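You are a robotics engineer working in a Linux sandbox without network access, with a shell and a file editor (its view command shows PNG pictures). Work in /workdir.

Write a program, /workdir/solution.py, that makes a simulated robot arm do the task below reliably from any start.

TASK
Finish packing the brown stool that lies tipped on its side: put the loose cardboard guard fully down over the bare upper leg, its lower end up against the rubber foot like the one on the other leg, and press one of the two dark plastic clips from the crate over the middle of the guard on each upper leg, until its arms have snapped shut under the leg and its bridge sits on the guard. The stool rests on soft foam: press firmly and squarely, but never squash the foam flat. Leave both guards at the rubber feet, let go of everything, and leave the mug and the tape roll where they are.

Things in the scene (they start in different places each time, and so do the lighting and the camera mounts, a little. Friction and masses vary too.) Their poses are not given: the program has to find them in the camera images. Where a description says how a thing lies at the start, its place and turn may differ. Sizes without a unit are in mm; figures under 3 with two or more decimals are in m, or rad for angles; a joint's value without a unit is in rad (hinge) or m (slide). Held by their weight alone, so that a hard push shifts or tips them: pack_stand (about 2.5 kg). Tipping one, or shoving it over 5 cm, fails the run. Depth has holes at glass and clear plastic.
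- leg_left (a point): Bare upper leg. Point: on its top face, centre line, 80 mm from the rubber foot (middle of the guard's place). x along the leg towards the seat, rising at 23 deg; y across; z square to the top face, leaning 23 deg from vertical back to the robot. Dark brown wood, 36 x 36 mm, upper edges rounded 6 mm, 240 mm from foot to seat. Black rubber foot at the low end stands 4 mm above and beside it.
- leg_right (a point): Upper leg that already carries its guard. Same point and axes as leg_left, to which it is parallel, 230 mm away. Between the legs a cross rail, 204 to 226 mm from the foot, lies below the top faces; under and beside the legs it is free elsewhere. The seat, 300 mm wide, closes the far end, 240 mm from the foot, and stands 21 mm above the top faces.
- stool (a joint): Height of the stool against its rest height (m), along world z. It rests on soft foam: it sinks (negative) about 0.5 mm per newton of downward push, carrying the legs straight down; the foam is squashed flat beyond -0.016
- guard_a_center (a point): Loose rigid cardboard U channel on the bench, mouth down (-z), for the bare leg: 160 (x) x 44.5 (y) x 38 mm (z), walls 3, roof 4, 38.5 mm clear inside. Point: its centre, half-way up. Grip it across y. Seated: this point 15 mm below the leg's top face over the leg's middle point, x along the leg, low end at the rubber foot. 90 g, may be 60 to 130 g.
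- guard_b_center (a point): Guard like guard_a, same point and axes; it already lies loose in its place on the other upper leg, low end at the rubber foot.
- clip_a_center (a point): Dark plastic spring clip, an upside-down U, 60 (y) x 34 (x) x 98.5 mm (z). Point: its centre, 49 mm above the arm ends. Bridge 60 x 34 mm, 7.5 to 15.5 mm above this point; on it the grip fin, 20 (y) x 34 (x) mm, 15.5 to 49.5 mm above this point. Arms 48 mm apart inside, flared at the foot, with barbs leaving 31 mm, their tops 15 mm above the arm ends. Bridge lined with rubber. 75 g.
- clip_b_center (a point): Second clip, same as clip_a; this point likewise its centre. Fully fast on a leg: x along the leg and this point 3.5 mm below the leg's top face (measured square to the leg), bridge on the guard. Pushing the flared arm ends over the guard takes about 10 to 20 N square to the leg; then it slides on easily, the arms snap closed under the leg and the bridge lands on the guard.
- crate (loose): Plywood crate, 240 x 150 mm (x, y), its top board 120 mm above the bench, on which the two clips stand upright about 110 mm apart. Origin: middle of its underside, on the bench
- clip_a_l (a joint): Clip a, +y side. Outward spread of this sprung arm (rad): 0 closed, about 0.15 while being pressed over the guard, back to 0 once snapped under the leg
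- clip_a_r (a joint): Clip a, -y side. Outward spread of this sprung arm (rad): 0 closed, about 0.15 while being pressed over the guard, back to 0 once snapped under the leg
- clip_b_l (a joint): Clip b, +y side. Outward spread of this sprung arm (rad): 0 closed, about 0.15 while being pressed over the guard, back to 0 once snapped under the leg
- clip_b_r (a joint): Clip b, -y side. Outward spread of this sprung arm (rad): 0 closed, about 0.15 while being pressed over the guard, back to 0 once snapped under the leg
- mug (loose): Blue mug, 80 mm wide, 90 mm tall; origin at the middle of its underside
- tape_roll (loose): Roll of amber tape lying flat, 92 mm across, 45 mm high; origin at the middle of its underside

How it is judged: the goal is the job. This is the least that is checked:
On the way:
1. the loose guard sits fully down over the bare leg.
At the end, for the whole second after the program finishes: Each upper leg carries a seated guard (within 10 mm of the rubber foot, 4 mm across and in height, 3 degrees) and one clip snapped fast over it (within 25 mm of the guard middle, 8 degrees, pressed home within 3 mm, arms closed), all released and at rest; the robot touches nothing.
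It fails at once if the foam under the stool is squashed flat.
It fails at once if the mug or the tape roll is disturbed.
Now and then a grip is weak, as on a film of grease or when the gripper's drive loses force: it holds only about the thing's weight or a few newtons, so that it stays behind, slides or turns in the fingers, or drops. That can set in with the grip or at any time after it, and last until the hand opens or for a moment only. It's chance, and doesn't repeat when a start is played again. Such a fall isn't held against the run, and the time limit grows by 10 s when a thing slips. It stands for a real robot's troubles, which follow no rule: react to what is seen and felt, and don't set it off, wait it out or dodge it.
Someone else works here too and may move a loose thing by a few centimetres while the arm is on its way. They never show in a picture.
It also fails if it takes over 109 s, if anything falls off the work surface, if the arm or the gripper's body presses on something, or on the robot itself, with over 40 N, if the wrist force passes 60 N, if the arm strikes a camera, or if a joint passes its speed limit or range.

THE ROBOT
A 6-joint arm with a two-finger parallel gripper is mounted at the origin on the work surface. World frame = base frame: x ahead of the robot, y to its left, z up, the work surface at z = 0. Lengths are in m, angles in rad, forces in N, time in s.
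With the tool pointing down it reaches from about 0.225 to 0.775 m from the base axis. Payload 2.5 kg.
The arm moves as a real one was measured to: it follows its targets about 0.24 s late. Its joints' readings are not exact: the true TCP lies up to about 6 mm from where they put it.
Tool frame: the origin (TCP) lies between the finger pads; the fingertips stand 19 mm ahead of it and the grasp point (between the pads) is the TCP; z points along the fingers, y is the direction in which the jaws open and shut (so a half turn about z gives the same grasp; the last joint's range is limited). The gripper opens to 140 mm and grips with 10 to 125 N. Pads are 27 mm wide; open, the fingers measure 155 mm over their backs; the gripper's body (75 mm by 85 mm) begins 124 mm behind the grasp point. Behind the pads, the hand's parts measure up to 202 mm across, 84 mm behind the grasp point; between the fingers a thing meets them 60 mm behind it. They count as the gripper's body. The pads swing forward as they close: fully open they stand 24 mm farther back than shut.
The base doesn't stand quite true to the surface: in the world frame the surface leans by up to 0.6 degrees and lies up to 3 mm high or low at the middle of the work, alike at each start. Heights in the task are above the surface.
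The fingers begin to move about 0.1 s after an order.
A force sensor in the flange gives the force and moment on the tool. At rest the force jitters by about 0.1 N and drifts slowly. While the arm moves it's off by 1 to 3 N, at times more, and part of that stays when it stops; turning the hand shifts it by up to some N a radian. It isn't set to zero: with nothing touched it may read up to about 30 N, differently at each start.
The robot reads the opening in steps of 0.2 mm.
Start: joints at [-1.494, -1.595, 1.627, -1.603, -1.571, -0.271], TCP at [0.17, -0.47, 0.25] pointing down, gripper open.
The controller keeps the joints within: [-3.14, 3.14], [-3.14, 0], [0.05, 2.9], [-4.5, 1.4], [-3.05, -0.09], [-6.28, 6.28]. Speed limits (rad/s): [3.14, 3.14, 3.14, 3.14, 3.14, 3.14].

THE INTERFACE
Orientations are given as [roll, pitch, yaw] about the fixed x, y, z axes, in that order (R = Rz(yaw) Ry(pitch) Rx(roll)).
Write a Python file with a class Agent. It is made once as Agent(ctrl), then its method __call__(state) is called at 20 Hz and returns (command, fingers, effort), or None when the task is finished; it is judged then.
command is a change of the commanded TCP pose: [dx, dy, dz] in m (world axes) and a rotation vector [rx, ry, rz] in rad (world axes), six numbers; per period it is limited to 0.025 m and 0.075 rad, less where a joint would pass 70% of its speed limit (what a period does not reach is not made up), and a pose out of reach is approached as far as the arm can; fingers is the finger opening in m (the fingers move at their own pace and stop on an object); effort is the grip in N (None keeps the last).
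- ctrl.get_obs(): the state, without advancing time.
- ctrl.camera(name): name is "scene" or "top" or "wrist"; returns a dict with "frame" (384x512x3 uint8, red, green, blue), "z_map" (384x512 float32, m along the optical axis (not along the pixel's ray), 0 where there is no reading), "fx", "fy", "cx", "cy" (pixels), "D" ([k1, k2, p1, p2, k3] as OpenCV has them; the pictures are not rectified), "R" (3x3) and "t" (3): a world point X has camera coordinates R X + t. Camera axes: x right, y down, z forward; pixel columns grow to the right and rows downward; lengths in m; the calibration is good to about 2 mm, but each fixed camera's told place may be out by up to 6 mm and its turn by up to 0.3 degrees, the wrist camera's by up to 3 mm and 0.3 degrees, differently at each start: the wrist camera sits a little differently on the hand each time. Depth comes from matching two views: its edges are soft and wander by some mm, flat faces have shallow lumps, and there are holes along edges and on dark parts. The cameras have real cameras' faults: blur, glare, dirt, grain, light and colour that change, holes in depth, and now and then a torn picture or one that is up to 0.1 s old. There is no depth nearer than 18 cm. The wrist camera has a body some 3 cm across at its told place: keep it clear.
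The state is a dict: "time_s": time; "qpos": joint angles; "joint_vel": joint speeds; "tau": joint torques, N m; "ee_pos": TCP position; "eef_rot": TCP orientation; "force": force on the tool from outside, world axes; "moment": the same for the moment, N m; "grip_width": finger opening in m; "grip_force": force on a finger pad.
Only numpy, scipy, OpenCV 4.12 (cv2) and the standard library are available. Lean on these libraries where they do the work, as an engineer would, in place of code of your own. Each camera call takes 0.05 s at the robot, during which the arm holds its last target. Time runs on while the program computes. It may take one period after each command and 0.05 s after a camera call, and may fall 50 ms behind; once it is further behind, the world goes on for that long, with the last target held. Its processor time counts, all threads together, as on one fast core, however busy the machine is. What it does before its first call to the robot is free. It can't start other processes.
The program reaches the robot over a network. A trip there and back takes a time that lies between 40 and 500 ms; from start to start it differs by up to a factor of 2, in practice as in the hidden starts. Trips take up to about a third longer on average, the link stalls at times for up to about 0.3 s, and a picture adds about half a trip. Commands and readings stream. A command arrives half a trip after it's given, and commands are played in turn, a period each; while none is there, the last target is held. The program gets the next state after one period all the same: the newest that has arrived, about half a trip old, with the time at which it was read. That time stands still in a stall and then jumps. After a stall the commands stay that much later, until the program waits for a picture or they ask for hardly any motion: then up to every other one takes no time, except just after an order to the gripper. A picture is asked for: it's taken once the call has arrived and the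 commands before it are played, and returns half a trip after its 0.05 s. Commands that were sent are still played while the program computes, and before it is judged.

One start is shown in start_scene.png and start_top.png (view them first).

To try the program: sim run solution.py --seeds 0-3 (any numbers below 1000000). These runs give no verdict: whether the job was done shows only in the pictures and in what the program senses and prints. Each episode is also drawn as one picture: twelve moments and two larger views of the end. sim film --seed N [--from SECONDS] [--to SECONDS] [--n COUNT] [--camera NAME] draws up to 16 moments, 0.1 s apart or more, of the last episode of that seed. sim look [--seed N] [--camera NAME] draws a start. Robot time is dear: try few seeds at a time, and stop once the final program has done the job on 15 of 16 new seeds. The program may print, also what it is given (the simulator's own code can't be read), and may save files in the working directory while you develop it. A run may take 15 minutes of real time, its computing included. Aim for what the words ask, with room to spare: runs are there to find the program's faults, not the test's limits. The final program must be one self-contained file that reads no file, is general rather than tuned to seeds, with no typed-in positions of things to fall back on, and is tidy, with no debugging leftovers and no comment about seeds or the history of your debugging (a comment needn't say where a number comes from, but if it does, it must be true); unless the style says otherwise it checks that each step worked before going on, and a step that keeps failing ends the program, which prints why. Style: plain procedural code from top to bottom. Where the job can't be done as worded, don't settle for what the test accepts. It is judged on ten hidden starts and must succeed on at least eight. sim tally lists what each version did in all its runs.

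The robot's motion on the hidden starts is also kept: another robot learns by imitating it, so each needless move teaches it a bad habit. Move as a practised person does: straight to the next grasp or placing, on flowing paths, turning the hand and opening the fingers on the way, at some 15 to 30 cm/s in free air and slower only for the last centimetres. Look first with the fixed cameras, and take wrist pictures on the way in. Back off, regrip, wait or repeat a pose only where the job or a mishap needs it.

View /workdir/start_scene.png

View /workdir/start_top.png

```bash
cd /workdir; ls -la; sim --help; sim run --help; sim film --help; sim look --help; nproc; python3 -V; python3 -c "import matplotlib"
```

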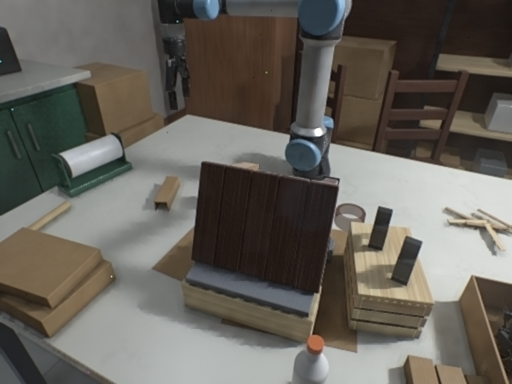

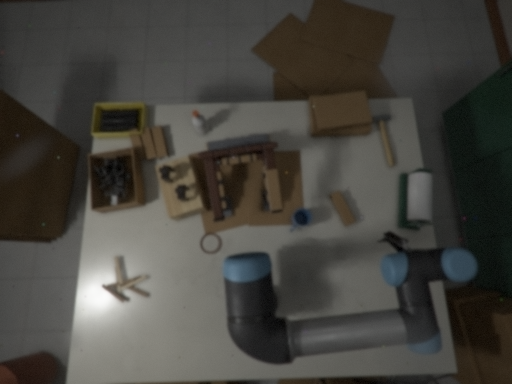

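```text
total 452
drwxr-xr-x  3 agent agent   4096 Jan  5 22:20 .
drwxr-xr-x 23 root  root    4096 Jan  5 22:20 ..
drwxr-xr-x  2 agent agent   4096 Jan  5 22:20 pics
-rw-r--r--  1 agent agent 225815 Jan  1  1970 start_scene.png
-rw-r--r--  1 agent agent 218741 Jan  1  1970 start_top.png
usage: sim [-h] {run,look,film,tally} ...

positional arguments:
  {run,look,film,tally}

options:
  -h, --help            show this help message and exit
usage: sim run [-h] [--seeds SEEDS] [--film] program

positional arguments:
  program

options:
  -h, --help     show this help message and exit
  --seeds SEEDS
  --film
usage: sim film [-h] [--seed SEED] [--from START] [--to STOP] [--n N]
                [--camera CAMERA]

options:
  -h, --help       show this help message and exit
  --seed SEED
  --from START
  --to STOP
  --n N
  --camera CAMERA
usage: sim look [-h] [--seed SEED] [--camera CAMERA]

options:
  -h, --help       show this help message and exit
  --seed SEED
  --camera CAMERA
4
Python 3.13.15
Traceback (most recent call last):
  File "<string>", line 1, in <module>
    import matplotlib
ModuleNotFoundError: No module named 'matplotlib'
```

```bash
cd /workdir; for s in 0 1 2 3 4 5; do sim look --seed $s --camera top; sim look --seed $s --camera scene; done; sim look --seed 0 --camera wrist; ls pics; sim tally
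```

```text
picture: /workdir/pics/look_1.png
picture: /workdir/pics/look_2.png
picture: /workdir/pics/look_3.png
picture: /workdir/pics/look_4.png
picture: /workdir/pics/look_5.png
picture: /workdir/pics/look_6.png
picture: /workdir/pics/look_7.png
picture: /workdir/pics/look_8.png
picture: /workdir/pics/look_9.png
picture: /workdir/pics/look_10.png
picture: /workdir/pics/look_11.png
picture: /workdir/pics/look_12.png
picture: /workdir/pics/look_13.png
look_1.png
look_10.png
look_11.png
look_12.png
look_13.png
look_2.png
look_3.png
look_4.png
look_5.png
look_6.png
look_7.png
look_8.png
look_9.png
no runs yet
```

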